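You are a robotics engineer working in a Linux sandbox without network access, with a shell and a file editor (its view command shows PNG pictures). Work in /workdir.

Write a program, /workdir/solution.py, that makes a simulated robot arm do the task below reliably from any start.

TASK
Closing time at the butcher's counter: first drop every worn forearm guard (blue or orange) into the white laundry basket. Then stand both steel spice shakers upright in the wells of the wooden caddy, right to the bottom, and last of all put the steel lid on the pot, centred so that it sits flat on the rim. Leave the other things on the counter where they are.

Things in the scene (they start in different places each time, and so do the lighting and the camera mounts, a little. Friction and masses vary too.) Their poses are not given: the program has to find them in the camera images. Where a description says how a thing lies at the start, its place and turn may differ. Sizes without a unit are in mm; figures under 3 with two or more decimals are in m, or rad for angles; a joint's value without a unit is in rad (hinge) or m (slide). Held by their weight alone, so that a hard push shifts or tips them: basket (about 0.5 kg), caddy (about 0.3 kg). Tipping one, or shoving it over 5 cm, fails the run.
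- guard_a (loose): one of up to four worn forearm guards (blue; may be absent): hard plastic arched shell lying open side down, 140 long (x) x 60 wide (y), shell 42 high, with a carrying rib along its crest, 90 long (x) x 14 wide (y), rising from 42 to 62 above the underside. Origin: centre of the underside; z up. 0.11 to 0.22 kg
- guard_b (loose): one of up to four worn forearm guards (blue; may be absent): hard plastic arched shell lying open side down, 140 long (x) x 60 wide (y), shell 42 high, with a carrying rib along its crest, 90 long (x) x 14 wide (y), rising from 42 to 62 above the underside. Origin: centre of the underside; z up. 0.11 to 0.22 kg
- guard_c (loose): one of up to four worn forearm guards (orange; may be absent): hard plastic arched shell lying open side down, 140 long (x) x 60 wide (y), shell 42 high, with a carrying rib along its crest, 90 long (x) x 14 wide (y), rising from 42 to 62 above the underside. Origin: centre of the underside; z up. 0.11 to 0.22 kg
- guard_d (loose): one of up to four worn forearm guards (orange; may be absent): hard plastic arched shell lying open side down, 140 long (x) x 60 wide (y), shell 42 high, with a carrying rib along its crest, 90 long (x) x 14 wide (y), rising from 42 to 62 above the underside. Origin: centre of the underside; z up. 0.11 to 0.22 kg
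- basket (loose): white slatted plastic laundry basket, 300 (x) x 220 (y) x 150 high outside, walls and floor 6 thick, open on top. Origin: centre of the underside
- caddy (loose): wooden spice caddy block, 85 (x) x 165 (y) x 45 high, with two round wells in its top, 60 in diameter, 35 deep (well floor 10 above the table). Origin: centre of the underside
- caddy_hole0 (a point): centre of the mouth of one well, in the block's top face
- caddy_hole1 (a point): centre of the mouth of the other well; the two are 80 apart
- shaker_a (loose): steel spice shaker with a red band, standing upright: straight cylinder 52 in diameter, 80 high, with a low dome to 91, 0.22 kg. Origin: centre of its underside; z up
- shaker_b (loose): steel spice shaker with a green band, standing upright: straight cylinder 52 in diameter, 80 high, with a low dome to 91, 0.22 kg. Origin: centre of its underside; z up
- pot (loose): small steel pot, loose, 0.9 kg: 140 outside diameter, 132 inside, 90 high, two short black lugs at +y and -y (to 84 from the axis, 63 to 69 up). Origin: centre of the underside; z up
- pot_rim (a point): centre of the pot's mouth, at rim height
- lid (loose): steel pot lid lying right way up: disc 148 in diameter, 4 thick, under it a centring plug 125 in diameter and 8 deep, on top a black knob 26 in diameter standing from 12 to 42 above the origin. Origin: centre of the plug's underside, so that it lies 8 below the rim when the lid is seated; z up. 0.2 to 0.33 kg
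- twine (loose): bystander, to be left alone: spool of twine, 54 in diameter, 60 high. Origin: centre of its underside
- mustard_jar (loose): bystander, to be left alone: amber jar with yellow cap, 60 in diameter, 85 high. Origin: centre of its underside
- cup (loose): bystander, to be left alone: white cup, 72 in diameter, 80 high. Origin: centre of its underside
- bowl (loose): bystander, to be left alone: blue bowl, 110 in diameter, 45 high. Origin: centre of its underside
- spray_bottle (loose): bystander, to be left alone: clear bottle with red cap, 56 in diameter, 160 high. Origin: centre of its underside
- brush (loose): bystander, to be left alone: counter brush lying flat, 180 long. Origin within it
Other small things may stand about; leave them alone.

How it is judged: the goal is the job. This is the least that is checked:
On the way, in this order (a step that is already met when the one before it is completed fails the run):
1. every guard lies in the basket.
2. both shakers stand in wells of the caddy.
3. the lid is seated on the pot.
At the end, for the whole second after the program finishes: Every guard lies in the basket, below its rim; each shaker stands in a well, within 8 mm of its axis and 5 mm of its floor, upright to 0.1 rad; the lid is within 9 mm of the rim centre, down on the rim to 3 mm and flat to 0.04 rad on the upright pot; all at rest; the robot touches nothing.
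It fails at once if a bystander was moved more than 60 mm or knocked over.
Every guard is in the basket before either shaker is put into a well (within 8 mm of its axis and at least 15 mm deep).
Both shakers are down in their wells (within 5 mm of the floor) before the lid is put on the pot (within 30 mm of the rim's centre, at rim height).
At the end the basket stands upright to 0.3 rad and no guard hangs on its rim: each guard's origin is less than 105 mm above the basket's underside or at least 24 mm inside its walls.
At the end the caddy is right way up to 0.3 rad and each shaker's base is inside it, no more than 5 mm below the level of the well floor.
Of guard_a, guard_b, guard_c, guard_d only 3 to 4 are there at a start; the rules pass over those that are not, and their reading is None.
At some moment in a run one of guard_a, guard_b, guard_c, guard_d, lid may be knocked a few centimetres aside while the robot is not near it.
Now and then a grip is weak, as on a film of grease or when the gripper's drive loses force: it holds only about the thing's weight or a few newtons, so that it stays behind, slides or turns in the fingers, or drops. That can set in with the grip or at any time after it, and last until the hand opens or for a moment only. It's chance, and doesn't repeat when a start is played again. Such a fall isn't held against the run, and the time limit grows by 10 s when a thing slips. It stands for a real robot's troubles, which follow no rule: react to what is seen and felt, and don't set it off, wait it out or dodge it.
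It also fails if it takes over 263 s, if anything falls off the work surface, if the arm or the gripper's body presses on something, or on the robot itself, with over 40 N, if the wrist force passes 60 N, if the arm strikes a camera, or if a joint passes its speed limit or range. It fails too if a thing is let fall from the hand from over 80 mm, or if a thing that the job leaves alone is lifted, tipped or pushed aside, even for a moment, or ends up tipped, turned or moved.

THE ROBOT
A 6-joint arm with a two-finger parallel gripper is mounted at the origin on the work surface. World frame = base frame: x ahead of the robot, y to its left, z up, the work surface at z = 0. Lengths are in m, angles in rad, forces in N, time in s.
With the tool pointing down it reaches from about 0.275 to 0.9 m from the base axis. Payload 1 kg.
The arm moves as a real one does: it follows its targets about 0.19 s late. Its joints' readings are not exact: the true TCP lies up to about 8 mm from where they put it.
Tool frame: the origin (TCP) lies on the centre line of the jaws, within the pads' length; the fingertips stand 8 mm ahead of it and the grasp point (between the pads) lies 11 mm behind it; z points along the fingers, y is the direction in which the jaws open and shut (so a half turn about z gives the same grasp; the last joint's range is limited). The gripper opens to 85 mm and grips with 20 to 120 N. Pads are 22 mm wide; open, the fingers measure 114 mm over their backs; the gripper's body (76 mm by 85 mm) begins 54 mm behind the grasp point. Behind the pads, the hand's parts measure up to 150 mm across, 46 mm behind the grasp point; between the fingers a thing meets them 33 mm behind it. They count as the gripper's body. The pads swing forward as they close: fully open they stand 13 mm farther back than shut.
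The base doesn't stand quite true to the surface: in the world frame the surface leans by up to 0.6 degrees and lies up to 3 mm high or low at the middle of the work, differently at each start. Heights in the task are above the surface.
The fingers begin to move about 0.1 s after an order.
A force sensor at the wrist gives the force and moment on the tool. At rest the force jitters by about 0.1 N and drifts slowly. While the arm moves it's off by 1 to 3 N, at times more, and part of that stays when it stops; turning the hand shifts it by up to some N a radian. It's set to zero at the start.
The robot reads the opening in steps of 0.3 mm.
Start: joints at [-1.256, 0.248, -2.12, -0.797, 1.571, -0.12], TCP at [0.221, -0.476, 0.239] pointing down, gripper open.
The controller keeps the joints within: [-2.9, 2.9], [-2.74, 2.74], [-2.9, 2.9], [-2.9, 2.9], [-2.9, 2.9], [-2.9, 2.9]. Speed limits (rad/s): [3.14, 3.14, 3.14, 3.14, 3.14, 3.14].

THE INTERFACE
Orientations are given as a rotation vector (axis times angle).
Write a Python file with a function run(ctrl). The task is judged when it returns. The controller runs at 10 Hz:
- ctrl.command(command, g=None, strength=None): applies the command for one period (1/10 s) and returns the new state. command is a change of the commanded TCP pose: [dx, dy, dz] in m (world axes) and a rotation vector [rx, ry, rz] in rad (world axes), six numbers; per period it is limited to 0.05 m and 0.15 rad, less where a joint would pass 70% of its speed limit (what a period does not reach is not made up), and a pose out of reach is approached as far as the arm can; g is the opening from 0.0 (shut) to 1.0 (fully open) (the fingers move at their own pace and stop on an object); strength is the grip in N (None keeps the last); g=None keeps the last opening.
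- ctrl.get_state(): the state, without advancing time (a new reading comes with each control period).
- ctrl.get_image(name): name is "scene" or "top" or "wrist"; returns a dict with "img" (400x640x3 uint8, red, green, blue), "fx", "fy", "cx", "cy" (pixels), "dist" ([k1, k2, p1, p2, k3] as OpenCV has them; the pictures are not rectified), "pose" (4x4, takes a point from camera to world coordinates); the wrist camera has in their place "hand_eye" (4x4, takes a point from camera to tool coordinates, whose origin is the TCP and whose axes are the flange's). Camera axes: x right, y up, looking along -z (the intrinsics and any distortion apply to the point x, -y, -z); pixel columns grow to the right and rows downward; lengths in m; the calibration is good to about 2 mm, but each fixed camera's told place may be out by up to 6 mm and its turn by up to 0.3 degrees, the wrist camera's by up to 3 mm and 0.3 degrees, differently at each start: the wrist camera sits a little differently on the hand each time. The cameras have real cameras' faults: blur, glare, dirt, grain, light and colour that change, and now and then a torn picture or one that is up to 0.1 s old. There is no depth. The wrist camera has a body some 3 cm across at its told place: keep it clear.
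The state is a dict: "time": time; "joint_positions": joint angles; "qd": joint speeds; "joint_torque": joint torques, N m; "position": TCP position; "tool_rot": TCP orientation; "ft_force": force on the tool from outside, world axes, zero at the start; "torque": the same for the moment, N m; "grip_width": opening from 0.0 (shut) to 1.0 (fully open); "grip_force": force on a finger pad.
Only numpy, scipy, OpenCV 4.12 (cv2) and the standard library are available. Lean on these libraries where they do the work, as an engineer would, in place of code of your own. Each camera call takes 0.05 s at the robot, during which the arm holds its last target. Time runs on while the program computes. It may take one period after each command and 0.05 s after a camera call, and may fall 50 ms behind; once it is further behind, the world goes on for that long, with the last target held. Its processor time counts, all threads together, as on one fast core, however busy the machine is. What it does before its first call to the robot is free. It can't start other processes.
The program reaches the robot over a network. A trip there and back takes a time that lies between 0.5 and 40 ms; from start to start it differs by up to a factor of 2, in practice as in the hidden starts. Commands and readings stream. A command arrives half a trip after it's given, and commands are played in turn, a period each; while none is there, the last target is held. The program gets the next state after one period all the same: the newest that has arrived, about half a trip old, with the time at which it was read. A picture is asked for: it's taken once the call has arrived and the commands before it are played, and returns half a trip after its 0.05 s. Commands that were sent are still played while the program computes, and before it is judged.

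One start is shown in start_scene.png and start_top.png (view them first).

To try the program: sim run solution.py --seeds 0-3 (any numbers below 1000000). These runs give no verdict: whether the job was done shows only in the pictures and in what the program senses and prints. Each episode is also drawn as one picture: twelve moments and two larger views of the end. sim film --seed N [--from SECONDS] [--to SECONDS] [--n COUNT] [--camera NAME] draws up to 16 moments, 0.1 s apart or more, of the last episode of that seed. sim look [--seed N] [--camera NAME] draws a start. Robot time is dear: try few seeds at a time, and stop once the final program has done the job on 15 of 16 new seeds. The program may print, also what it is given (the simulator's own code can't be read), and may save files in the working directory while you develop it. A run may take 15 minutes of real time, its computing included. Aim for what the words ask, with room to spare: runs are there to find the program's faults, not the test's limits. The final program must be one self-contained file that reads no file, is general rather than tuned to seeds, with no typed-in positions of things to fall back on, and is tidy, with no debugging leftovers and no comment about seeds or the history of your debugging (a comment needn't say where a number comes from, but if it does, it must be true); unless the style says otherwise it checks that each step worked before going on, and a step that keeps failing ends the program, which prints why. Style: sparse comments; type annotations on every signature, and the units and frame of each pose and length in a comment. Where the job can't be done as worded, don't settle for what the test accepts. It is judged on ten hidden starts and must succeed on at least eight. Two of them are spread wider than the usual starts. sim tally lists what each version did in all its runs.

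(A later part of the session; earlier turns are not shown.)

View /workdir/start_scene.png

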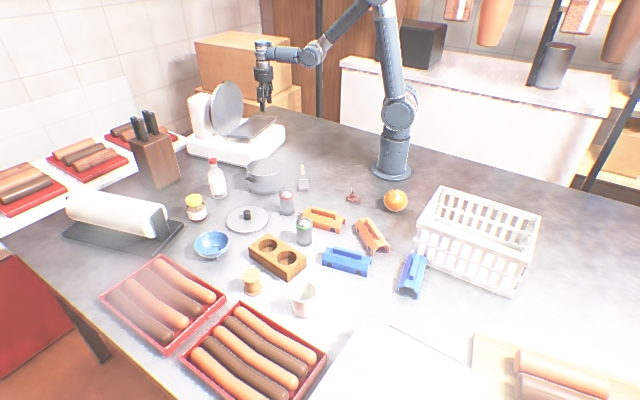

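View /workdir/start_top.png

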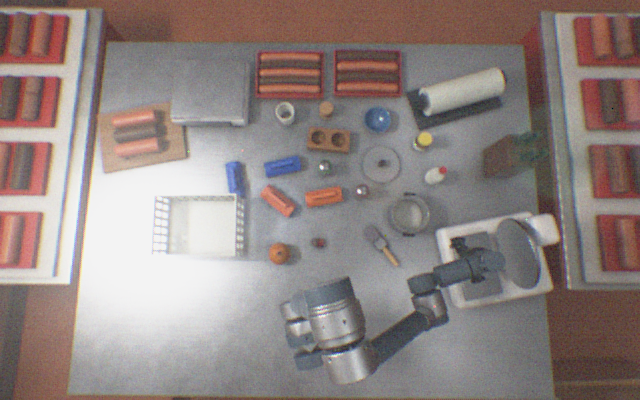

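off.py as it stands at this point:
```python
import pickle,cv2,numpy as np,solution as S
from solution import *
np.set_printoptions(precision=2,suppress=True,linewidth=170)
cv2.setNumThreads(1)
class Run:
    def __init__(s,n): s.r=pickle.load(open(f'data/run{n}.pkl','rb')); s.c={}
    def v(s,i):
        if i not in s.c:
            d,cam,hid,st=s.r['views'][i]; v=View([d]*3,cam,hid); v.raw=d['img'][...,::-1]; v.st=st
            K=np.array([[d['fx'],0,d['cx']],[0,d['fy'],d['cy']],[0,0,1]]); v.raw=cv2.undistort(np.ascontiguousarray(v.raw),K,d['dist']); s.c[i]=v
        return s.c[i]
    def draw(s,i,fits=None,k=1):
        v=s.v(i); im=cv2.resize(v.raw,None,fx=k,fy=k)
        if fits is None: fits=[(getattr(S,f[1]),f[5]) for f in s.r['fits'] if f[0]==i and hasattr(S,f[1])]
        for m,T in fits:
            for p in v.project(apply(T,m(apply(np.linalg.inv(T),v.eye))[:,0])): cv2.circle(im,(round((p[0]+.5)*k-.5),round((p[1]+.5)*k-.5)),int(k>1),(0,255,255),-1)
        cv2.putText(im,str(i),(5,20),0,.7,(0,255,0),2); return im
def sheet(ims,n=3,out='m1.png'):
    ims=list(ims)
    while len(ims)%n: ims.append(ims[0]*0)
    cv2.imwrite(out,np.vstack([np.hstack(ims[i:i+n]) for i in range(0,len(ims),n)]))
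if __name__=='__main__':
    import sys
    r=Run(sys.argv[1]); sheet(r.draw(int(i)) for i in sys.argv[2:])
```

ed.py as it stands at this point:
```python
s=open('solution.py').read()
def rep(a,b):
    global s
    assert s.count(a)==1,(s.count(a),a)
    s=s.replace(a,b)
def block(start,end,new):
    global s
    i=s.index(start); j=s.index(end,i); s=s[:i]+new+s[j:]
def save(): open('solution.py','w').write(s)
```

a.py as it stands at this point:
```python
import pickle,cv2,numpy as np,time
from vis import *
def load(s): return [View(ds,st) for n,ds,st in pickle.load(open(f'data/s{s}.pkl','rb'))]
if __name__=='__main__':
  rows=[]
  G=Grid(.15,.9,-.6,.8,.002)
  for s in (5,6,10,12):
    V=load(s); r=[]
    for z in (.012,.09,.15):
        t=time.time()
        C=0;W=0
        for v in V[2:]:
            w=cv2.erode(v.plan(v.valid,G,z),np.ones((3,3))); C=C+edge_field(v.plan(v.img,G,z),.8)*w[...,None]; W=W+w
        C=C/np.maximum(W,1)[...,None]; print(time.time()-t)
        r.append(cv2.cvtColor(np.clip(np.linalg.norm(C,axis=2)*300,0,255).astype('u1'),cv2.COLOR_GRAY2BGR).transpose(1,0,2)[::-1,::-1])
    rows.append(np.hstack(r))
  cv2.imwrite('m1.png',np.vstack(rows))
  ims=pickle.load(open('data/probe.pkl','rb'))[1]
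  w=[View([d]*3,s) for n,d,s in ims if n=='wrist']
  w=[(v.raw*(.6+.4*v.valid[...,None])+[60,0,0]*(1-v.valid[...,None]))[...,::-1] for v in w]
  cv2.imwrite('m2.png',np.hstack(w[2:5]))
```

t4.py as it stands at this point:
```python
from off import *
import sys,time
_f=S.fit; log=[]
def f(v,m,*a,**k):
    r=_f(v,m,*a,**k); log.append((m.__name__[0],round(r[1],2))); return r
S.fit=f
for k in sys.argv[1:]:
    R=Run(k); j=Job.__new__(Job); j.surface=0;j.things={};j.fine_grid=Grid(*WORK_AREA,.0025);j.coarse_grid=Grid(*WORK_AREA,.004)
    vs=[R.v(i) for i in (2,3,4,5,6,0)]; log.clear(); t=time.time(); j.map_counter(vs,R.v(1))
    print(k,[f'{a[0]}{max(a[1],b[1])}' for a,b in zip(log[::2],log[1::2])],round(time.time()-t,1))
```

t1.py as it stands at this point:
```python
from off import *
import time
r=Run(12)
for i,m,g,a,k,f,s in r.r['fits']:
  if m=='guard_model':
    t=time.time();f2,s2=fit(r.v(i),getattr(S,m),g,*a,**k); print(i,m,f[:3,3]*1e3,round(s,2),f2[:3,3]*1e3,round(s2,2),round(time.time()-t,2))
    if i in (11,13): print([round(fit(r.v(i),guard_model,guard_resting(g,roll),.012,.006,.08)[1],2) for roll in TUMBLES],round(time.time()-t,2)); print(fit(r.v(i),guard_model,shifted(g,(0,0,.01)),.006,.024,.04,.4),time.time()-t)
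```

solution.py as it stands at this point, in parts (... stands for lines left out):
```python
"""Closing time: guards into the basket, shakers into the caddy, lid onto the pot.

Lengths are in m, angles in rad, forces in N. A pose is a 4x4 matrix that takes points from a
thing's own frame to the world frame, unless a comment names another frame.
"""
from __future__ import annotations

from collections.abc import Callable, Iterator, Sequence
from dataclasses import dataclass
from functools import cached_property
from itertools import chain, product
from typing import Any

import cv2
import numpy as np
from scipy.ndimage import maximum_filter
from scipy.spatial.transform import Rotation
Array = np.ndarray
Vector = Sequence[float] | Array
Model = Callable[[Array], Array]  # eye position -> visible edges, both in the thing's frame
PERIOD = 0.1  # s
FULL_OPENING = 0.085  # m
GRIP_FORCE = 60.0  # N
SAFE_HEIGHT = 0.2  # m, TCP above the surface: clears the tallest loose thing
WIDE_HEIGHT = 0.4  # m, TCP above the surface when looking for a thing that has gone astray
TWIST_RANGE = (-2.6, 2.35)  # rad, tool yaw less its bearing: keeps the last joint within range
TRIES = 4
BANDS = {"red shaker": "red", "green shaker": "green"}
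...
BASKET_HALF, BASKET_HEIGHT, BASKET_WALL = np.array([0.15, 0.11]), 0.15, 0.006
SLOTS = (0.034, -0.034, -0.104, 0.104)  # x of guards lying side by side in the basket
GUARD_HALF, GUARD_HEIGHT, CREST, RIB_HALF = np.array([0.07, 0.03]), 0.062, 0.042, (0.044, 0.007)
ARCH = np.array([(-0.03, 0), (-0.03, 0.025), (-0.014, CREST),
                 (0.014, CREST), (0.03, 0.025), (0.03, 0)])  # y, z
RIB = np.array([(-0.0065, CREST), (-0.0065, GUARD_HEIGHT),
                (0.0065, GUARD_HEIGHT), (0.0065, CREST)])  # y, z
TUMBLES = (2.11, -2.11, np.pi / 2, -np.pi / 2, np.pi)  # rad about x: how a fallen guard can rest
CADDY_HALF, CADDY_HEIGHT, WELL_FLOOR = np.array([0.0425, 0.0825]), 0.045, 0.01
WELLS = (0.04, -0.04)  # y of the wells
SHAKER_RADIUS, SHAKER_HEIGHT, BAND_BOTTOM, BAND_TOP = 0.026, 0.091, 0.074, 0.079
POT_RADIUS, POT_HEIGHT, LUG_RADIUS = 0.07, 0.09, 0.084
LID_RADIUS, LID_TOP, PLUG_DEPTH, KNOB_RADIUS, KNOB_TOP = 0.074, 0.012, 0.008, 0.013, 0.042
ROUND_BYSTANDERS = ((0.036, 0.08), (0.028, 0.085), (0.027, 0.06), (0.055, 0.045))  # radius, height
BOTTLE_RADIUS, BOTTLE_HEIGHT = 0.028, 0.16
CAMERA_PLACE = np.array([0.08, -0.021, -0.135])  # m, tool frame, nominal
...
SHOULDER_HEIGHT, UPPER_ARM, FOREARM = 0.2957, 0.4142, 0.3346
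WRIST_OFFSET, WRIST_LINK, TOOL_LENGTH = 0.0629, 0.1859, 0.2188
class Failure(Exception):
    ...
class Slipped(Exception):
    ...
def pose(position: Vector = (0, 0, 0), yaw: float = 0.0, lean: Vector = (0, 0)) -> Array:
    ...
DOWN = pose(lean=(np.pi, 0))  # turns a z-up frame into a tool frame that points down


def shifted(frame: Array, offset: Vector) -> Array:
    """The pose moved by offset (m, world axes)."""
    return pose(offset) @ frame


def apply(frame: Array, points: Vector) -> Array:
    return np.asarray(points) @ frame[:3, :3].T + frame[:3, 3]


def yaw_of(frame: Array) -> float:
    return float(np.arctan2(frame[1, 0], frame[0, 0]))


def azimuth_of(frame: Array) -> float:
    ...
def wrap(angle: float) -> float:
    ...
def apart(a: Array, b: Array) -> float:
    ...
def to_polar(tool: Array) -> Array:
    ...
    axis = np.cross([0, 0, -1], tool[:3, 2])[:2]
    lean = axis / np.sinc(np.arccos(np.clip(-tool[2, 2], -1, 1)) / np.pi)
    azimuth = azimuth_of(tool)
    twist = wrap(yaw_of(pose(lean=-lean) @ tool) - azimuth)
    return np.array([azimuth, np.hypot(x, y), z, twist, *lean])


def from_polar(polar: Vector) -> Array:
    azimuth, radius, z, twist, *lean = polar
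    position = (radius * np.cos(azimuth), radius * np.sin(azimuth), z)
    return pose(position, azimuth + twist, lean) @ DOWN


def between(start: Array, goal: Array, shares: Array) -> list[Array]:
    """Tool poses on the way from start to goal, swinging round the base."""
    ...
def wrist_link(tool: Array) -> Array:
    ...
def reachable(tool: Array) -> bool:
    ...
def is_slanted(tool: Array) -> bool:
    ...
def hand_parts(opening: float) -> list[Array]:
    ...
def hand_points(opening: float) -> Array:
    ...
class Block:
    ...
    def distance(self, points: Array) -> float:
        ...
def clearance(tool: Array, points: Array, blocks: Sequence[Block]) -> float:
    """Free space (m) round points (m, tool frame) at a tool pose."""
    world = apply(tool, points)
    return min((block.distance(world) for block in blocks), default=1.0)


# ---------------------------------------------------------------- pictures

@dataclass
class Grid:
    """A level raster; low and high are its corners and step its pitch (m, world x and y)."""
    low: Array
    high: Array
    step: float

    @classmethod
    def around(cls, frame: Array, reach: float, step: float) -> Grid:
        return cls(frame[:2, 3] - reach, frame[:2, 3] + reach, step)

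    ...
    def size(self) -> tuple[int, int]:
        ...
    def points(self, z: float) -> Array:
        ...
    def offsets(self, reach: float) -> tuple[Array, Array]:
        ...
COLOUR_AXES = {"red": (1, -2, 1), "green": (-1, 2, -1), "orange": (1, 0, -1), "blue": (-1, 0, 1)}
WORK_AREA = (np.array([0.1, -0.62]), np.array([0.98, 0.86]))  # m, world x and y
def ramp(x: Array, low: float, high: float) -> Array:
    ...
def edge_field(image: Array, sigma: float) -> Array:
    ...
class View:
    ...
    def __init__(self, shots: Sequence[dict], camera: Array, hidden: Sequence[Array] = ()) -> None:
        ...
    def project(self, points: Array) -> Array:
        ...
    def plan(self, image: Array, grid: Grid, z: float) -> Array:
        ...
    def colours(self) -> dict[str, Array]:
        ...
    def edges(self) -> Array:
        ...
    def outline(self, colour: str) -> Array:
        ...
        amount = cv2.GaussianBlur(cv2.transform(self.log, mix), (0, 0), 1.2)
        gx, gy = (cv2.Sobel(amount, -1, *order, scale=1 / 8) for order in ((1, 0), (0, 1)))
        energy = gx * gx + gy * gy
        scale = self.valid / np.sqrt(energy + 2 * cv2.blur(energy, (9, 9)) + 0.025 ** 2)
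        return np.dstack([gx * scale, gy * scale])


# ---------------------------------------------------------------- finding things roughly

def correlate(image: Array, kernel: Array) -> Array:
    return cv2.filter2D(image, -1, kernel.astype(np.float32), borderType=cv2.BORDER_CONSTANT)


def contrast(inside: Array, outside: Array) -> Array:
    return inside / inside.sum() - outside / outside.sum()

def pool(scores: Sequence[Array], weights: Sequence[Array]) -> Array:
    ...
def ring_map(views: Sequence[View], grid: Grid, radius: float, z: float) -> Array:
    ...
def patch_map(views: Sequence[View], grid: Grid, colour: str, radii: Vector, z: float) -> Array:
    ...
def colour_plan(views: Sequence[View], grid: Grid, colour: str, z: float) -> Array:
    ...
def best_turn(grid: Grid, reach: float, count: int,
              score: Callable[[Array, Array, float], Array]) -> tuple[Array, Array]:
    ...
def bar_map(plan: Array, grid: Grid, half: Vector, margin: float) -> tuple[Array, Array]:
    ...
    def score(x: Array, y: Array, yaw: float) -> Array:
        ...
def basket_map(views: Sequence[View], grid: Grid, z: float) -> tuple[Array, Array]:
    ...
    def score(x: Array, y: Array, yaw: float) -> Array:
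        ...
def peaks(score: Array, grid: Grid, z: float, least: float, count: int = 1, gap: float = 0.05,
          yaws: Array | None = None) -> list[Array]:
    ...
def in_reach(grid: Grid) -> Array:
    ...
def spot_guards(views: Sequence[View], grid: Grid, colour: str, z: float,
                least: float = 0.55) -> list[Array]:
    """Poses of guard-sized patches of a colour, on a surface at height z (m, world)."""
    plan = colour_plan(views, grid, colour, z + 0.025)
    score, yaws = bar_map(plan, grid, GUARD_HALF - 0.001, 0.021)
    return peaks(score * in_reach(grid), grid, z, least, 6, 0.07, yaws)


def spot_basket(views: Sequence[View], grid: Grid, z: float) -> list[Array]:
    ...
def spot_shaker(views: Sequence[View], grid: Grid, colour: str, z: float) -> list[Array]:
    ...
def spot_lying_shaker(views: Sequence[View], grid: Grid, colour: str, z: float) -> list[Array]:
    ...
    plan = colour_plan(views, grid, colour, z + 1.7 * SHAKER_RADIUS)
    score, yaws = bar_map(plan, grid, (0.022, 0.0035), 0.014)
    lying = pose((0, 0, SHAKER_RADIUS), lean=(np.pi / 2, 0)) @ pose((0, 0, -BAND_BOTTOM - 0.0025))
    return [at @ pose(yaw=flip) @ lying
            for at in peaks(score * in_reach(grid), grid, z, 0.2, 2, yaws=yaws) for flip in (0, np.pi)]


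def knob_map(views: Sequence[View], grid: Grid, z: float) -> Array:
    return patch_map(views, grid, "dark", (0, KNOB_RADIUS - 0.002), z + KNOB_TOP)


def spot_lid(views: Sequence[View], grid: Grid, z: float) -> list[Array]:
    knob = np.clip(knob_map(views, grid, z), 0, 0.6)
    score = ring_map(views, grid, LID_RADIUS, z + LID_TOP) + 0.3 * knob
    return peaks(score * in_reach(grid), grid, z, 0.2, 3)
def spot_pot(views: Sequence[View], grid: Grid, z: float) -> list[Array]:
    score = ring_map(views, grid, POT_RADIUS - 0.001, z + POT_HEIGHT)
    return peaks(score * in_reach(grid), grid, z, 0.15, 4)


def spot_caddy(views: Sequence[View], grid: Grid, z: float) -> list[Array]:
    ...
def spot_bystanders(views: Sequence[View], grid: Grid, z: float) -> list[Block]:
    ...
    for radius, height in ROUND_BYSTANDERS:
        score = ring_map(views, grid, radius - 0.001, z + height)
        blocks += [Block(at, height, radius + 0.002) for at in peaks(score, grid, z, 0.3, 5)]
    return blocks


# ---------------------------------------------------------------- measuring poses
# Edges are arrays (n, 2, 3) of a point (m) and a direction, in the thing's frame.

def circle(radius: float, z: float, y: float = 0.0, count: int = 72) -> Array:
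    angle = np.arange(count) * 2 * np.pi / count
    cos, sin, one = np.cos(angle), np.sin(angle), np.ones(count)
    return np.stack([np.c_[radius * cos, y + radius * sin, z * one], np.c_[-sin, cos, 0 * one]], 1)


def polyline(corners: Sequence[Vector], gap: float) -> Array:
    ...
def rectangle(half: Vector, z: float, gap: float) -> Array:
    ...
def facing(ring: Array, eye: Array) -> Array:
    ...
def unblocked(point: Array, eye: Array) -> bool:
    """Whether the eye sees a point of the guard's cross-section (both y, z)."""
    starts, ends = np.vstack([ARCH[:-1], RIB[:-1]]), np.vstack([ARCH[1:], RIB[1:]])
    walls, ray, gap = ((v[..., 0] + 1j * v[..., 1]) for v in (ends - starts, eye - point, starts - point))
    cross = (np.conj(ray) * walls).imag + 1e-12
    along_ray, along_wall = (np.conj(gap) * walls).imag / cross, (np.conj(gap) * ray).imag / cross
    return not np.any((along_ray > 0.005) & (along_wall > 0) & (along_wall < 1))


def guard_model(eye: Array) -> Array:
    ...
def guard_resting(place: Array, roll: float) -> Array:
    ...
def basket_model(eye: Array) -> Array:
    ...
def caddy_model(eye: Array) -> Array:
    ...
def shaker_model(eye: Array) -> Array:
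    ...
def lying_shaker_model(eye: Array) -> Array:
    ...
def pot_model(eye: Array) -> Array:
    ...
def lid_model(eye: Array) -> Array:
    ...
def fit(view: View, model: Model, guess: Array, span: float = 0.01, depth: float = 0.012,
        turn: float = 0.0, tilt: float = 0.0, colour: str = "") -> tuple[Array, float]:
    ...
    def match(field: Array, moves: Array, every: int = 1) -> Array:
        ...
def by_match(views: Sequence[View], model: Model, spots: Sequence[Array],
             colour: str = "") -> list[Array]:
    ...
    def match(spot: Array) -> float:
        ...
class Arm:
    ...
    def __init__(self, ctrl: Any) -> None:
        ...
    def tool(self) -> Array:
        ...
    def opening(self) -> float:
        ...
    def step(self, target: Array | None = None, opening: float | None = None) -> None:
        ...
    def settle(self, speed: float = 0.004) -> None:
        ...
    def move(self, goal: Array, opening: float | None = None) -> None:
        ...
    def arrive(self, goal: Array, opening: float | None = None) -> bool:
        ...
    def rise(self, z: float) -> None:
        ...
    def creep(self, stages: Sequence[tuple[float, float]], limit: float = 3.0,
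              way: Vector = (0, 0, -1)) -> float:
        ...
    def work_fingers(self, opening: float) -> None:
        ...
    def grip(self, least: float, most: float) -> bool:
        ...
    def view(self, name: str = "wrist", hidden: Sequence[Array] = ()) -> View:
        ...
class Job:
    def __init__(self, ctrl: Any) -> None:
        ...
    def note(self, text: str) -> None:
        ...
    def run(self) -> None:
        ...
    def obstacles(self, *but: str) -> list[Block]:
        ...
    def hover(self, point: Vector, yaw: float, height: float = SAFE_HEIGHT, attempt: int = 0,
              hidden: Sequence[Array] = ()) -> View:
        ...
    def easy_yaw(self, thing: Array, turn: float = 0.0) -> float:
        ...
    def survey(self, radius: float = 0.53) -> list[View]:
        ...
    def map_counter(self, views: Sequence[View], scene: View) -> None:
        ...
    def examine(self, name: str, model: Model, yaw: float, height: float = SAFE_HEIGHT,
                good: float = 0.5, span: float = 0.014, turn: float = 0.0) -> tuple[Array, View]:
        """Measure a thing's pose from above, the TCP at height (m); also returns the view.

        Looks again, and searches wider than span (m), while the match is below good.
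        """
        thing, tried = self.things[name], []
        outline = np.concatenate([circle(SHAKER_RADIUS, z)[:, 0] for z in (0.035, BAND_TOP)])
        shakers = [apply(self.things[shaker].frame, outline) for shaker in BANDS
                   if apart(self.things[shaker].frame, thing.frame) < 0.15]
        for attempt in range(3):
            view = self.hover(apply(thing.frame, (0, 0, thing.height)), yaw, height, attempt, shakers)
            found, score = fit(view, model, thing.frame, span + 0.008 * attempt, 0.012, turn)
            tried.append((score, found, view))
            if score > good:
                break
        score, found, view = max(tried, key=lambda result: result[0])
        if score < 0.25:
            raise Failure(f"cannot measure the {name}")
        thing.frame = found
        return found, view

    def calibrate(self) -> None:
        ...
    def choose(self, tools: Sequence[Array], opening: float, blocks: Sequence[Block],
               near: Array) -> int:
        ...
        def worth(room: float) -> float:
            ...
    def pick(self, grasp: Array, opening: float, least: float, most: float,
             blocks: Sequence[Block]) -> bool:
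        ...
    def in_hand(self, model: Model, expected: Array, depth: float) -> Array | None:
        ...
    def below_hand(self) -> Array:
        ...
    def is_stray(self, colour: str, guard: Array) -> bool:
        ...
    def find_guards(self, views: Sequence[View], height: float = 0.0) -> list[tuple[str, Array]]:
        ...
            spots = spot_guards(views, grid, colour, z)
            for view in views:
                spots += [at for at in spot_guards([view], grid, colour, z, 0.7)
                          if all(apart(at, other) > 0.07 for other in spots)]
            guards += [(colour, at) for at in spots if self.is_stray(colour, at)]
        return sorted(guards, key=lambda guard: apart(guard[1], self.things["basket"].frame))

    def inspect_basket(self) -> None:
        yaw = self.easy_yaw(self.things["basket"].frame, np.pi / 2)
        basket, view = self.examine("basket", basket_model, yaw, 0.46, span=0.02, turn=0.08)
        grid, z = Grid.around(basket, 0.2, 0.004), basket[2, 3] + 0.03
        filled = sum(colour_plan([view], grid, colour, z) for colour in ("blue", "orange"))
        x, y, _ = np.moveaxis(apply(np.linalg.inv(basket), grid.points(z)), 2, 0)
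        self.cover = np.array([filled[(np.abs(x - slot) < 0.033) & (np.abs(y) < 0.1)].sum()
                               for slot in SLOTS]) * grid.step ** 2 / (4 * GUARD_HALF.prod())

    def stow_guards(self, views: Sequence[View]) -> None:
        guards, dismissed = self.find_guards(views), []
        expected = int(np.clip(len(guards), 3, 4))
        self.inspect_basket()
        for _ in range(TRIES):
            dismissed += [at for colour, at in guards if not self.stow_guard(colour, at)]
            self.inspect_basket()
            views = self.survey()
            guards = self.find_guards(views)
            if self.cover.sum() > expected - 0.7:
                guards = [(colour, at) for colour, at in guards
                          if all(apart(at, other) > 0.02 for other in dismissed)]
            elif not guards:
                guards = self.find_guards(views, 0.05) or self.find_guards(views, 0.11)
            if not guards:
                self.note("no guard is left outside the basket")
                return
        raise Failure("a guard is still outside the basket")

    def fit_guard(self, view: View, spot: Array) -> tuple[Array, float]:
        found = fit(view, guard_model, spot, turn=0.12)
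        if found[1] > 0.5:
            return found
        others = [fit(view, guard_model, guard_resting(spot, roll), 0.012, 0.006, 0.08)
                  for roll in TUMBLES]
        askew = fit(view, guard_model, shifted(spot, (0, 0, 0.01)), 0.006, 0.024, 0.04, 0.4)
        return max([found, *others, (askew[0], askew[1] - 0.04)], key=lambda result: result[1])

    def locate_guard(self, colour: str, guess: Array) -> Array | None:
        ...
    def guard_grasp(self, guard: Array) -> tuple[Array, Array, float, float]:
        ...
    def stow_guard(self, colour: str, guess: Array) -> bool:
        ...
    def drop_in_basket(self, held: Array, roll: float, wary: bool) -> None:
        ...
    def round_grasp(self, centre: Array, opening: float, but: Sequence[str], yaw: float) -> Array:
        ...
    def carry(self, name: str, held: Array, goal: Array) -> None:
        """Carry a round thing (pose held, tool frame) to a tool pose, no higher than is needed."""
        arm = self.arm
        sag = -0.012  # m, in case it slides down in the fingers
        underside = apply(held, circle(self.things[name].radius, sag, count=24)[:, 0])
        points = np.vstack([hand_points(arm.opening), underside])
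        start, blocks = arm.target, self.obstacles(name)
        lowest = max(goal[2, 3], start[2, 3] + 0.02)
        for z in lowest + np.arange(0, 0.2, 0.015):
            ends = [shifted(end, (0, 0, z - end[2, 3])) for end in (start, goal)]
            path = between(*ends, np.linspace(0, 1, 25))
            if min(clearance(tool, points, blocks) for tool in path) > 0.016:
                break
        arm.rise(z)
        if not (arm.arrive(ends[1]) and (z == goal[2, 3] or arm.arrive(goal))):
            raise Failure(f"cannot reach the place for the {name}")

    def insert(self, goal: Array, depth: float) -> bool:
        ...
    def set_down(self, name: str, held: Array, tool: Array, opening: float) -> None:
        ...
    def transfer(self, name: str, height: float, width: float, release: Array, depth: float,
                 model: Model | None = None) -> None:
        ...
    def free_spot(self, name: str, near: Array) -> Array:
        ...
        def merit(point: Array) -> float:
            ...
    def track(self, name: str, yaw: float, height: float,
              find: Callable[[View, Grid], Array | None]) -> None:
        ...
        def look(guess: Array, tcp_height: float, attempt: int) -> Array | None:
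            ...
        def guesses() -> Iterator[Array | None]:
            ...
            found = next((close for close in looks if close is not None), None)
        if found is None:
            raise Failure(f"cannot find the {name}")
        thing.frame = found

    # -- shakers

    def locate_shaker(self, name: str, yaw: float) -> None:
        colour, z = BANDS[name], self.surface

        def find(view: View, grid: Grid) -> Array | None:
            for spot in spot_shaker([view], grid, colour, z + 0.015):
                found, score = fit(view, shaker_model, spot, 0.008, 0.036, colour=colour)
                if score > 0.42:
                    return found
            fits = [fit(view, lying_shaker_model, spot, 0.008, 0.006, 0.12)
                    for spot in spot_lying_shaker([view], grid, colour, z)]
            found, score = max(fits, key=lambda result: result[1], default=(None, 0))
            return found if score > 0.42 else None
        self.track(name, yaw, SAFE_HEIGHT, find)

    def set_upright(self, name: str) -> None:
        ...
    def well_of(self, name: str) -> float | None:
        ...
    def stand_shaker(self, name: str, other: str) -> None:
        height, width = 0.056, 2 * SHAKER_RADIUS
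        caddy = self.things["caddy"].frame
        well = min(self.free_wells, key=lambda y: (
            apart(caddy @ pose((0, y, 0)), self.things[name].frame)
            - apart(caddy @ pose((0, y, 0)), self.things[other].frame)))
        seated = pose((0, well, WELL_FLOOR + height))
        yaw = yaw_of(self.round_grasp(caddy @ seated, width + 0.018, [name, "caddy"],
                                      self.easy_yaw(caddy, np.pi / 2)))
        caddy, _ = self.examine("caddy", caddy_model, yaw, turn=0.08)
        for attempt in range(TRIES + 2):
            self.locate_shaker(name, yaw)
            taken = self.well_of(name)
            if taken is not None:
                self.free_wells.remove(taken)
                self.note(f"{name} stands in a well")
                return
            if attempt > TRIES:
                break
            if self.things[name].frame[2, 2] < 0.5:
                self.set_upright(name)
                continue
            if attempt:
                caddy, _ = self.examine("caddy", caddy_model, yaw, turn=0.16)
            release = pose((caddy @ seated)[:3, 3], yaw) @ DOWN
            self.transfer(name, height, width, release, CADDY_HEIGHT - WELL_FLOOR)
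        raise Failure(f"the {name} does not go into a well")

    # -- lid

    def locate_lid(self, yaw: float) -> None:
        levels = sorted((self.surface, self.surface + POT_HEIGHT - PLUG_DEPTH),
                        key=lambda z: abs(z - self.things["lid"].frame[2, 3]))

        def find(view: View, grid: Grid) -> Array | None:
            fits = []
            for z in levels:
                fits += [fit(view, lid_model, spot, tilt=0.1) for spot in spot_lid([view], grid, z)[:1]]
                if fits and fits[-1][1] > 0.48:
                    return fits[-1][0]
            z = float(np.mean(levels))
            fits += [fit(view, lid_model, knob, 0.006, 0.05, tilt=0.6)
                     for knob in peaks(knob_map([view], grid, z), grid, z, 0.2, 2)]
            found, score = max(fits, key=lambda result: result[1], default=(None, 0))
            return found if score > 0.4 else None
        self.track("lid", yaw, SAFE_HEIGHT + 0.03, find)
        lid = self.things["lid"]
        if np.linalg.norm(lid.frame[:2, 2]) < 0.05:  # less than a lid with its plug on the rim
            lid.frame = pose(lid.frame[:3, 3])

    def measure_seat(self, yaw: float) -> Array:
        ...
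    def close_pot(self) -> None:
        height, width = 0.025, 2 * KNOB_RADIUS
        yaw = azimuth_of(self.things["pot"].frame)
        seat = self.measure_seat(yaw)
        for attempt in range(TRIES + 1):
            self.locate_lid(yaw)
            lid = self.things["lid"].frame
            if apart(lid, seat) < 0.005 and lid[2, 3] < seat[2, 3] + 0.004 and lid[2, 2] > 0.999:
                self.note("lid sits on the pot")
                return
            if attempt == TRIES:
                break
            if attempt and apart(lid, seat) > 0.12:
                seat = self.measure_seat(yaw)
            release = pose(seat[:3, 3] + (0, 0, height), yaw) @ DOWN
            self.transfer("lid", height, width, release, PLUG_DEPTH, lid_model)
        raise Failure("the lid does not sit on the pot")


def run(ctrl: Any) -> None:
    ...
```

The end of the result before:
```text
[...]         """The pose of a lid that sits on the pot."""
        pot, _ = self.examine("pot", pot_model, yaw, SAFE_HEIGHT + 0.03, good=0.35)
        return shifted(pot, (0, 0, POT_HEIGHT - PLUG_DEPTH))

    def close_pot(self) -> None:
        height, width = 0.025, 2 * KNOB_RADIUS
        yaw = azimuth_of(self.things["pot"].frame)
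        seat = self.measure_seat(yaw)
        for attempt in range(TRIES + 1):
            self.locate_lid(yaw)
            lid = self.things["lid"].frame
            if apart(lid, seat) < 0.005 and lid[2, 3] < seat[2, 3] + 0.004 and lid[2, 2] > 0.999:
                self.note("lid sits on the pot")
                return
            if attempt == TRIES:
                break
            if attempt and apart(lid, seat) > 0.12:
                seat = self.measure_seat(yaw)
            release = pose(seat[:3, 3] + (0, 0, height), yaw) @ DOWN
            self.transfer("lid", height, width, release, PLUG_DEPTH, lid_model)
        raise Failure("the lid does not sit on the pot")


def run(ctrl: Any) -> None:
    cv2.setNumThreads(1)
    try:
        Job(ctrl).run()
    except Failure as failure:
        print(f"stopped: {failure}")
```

```bash
cd /workdir; python3 - <<'E'
from off import *
out=[]
for k in (20,21,16):
    R=Run(k); vs=[R.v(i) for i in (2,3,4,5,6,0)]; g=Grid(*WORK_AREA,.0025); lid=spot_lid(vs,g,0)[0]
    for p in [p for p in spot_pot(vs,g,0) if apart(p,lid)>.12][:2]:
        o=np.argsort([np.linalg.norm(v.eye-p[:3,3]) for v in vs])[:2]
        for i in o:
            f,s=fit(vs[i],pot_model,p); print(k,i,f[:3,3]*1e3,round(s,2))
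    out.append(R.draw([2,3,4,5,6,0][o[0]],[(pot_model,fit(vs[o[0]],pot_model,p)[0])]))
sheet(out)
E
```

View /workdir/m1.png

```text
20 0 [ 361.38 -330.74   -0.75] 0.48
20 1 [ 359.88 -333.03   -1.53] 0.52
20 1 [ 764.98 -220.65  -23.22] 0.4
20 0 [ 766.27 -227.31  -23.22] 0.25
21 0 [ 518.99 -253.22   -4.47] 0.47
21 1 [ 517.26 -253.64    2.25] 0.47
21 1 [ 722.42 -294.69  -18.75] 0.39
21 0 [ 718.48 -301.61  -23.22] 0.25
16 0 [ 577.11 -300.86   -7.89] 0.46
16 1 [ 573.16 -303.22   -1.14] 0.45
16 1 [ 730.83 -240.81  -16.14] 0.37
16 0 [ 733.07 -233.79  -23.22] 0.31
```

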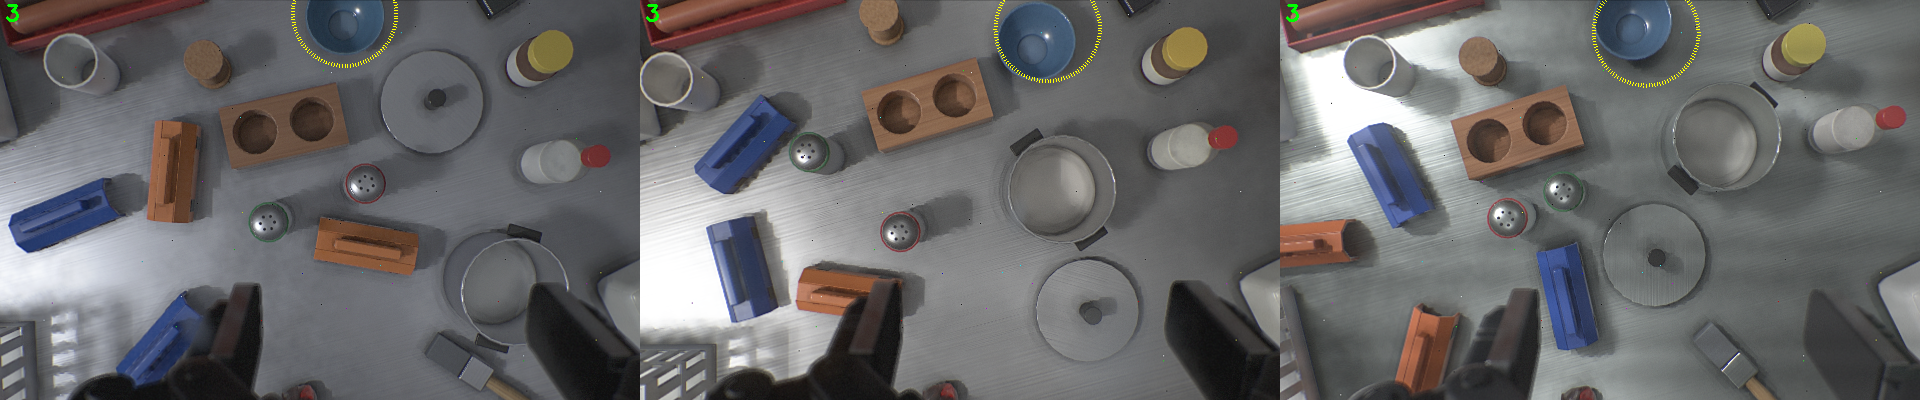

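```bash
cd /workdir; python3 - <<'E'
from ed import *
rep('''    score = ring_map(views, grid, POT_RADIUS - 0.001, z + POT_HEIGHT)
''','''    bowl = cv2.blur(colour_plan(views, grid, "blue", z + 0.045), (round(0.07 / grid.step),) * 2)
    score = ring_map(views, grid, POT_RADIUS - 0.001, z + POT_HEIGHT) * (1 - bowl)
''')
rep('''            fits = [fit(view, lying_shaker_model, spot, 0.008, 0.006, 0.12)
                    for spot in spot_lying_shaker([view], grid, colour, z)]
''','''            fits = [fit(view, lying_shaker_model, spot, 0.008, 0.024, 0.12)
                    for spot in spot_lying_shaker([view], grid, colour, z + 0.015)]
''')
rep('''        if not (arm.arrive(ends[1]) and (z == goal[2, 3] or arm.arrive(goal))):
''','''        if not (arm.arrive(ends[1]) and arm.arrive(goal)):
''')
rep('''        if score < 0.25:
            raise Failure(f"cannot measure''','''        if score < 0.7 * good:
            raise Failure(f"cannot measure''')
rep('''Lengths are in m, angles in rad, forces in N. A pose is a 4x4 matrix that takes points from a
thing's own frame to the world frame, unless a comment names another frame.
''','''Lengths are in m, angles in rad, forces in N. A pose is a 4x4 matrix that takes points from a
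thing's own frame to the world frame, unless a comment names another frame.

A survey with the wrist camera finds things roughly. Each is then measured from close above by
fitting a model of its edges, put in its place under force guard, and looked at again.
''')
rep('''# ---------------------------------------------------------------- finding things roughly
''','''# ---------------------------------------------------------------- finding things roughly
# The spot_ functions return poses, best first, of things on a surface at height z (m, world).
''')
rep('''    """Poses of guard-sized patches of a colour, on a surface at height z (m, world)."""
''','')
rep('''def knob_map(views: Sequence[View], grid: Grid, z: float) -> Array:
''','''def knob_map(views: Sequence[View], grid: Grid, z: float) -> Array:
    """How much each cell looks like the knob of a lid whose origin is at height z (m, world)."""
''')
rep('''# Edges are arrays (n, 2, 3) of a point (m) and a direction, in the thing's frame.
''','''# Edges are arrays (n, 2, 3) of a point and a direction. They, the eye, and all sizes and gaps
# that describe them are in m, in the thing's own frame.
''')
rep('''def apply(frame: Array, points: Vector) -> Array:
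''','''def apply(frame: Array, points: Vector) -> Array:
    """Points (m) taken from a pose's own frame to its parent frame."""
''')
rep('''def from_polar(polar: Vector) -> Array:
''','''def from_polar(polar: Vector) -> Array:
    """The inverse of to_polar."""
''')
rep('''    def around(cls, frame: Array, reach: float, step: float) -> Grid:
''','''    def around(cls, frame: Array, reach: float, step: float) -> Grid:
        """The square that extends reach (m) each way from a pose."""
''')
rep('''    def fit_guard(self, view: View, spot: Array) -> tuple[Array, float]:
''','''    def fit_guard(self, view: View, spot: Array) -> tuple[Array, float]:
        """Pose and match of a guard at a rough pose: upright, or else tumbled or askew."""
''')
rep('''    def inspect_basket(self) -> None:
''','''    def inspect_basket(self) -> None:
        """Measure the basket's pose and how much of each slot is taken."""
''')
rep('''    def locate_shaker(self, name: str, yaw: float) -> None:
''','''    def locate_shaker(self, name: str, yaw: float) -> None:
        """Measure a shaker's pose, standing or lying, with the tool at yaw (rad, world)."""
''')
rep('''    def locate_lid(self, yaw: float) -> None:
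''','''    def locate_lid(self, yaw: float) -> None:
        """Measure the lid's pose, flat or askew, with the tool at yaw (rad, world)."""
''')
rep("        height, width = 0.056, 2 * SHAKER_RADIUS\n","        height, width = 0.056, 2 * SHAKER_RADIUS  # m: TCP above the shaker's base, and grip width\n")
rep("        height, width = 0.025, 2 * KNOB_RADIUS\n","        height, width = 0.025, 2 * KNOB_RADIUS  # m: TCP above the lid's origin, and grip width\n")
rep('''        guards, dismissed = self.find_guards(views), []
''','''        guards, dismissed = self.find_guards(views), []  # dismissed: poses that showed no guard
''')
rep('''    walls, ray, gap = ((v[..., 0] + 1j * v[..., 1]) for v in (ends - starts, eye - point, starts - point))
    cross = (np.conj(ray) * walls).imag + 1e-12
    along_ray, along_wall = (np.conj(gap) * walls).imag / cross, (np.conj(gap) * ray).imag / cross
''','''    systems = np.stack(np.broadcast_arrays(eye - point, starts - ends), axis=2)
    along_ray, along_wall = (np.linalg.pinv(systems) @ (starts - point)[..., None])[..., 0].T
''')
save()
E
awk 'length>100{print FILENAME":"FNR": "length": "$0}' solution.py; python3 t4.py 16 20 21 18 13; python3 t1.py | head -3
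```

```text
solution.py:139: 101:     """Whether the joints stay within their ranges, and the wrist off the surface, at a tool pose."""
solution.py:148: 101:     forearm = np.arctan2(out, up) + np.arctan2(UPPER_ARM * np.sin(elbow), FOREARM + UPPER_ARM * bend)
solution.py:445: 103:             for at in peaks(score * in_reach(grid), grid, z, 0.2, 2, yaws=yaws) for flip in (0, np.pi)]
solution.py:535: 103:     """A guard rolled by roll (rad) about its length, centred on place and resting on its x-y plane."""
solution.py:565: 101:                            *(polyline([(*side, 0), (*side, BAND_BOTTOM)], 0.002) for side in sides)])
solution.py:688: 104:         """Come to rest at a pose, making up for what the controller leaves out; say if it got there."""
solution.py:854: 102:             view = self.hover(apply(thing.frame, (0, 0, thing.height)), yaw, height, attempt, shakers)
solution.py:882: 104:         """Index of the tool pose that has room for the hand at an opening (m) and is most like near."""
solution.py:1041: 101:         return tools[best], np.linalg.inv(square @ pose(lean=(0, pitch)) @ DOWN) @ guard, width, roll
solution.py:1130: 103:         """Feel the way down to a tool pose at which the held thing sits depth (m) deep in its seat."""
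solution.py:1158: 102:         grasp = self.round_grasp(thing.frame @ pose((0, 0, height)), opening, [name], yaw_of(release))
solution.py:1174: 101:                 self.set_down(name, held, spot @ pose((0, 0, height), yaw_of(grasp)) @ DOWN, opening)
solution.py:1248: 101:             reachable, between(lifted, shifted(tool, (0, 0, 0.11)), np.linspace(0, 1, 8))))] or tools
solution.py:1312: 104:                 fits += [fit(view, lid_model, spot, tilt=0.1) for spot in spot_lid([view], grid, z)[:1]]
16 ['p0.46', 'p0.37', 'p0.22', 's0.66', 's0.04', 's0.66'] 3.1
20 ['p0.52', 'p0.34', 'p0.28', 's0.67', 's0.15', 's0.67'] 3.0
21 ['p0.47', 'p0.15', 'p0.24', 's0.67', 's0.0', 's0.67'] 2.9
18 ['p0.49', 'p0.33', 'p0.34', 's0.65', 's0.05', 's0.66'] 2.9
13 ['p0.53', 'p0.28', 'p0.27', 's0.68', 's0.1', 's0.67'] 3.0
11 guard_model [548.03 320.09  -4.53] 0.65 [548.06 320.25  -5.22] 0.63 0.13
[0.31, 0.32, 0.37, 0.45, 0.31] 0.65
(array([[ 1.  ,  0.06,  0.04,  0.55],
```

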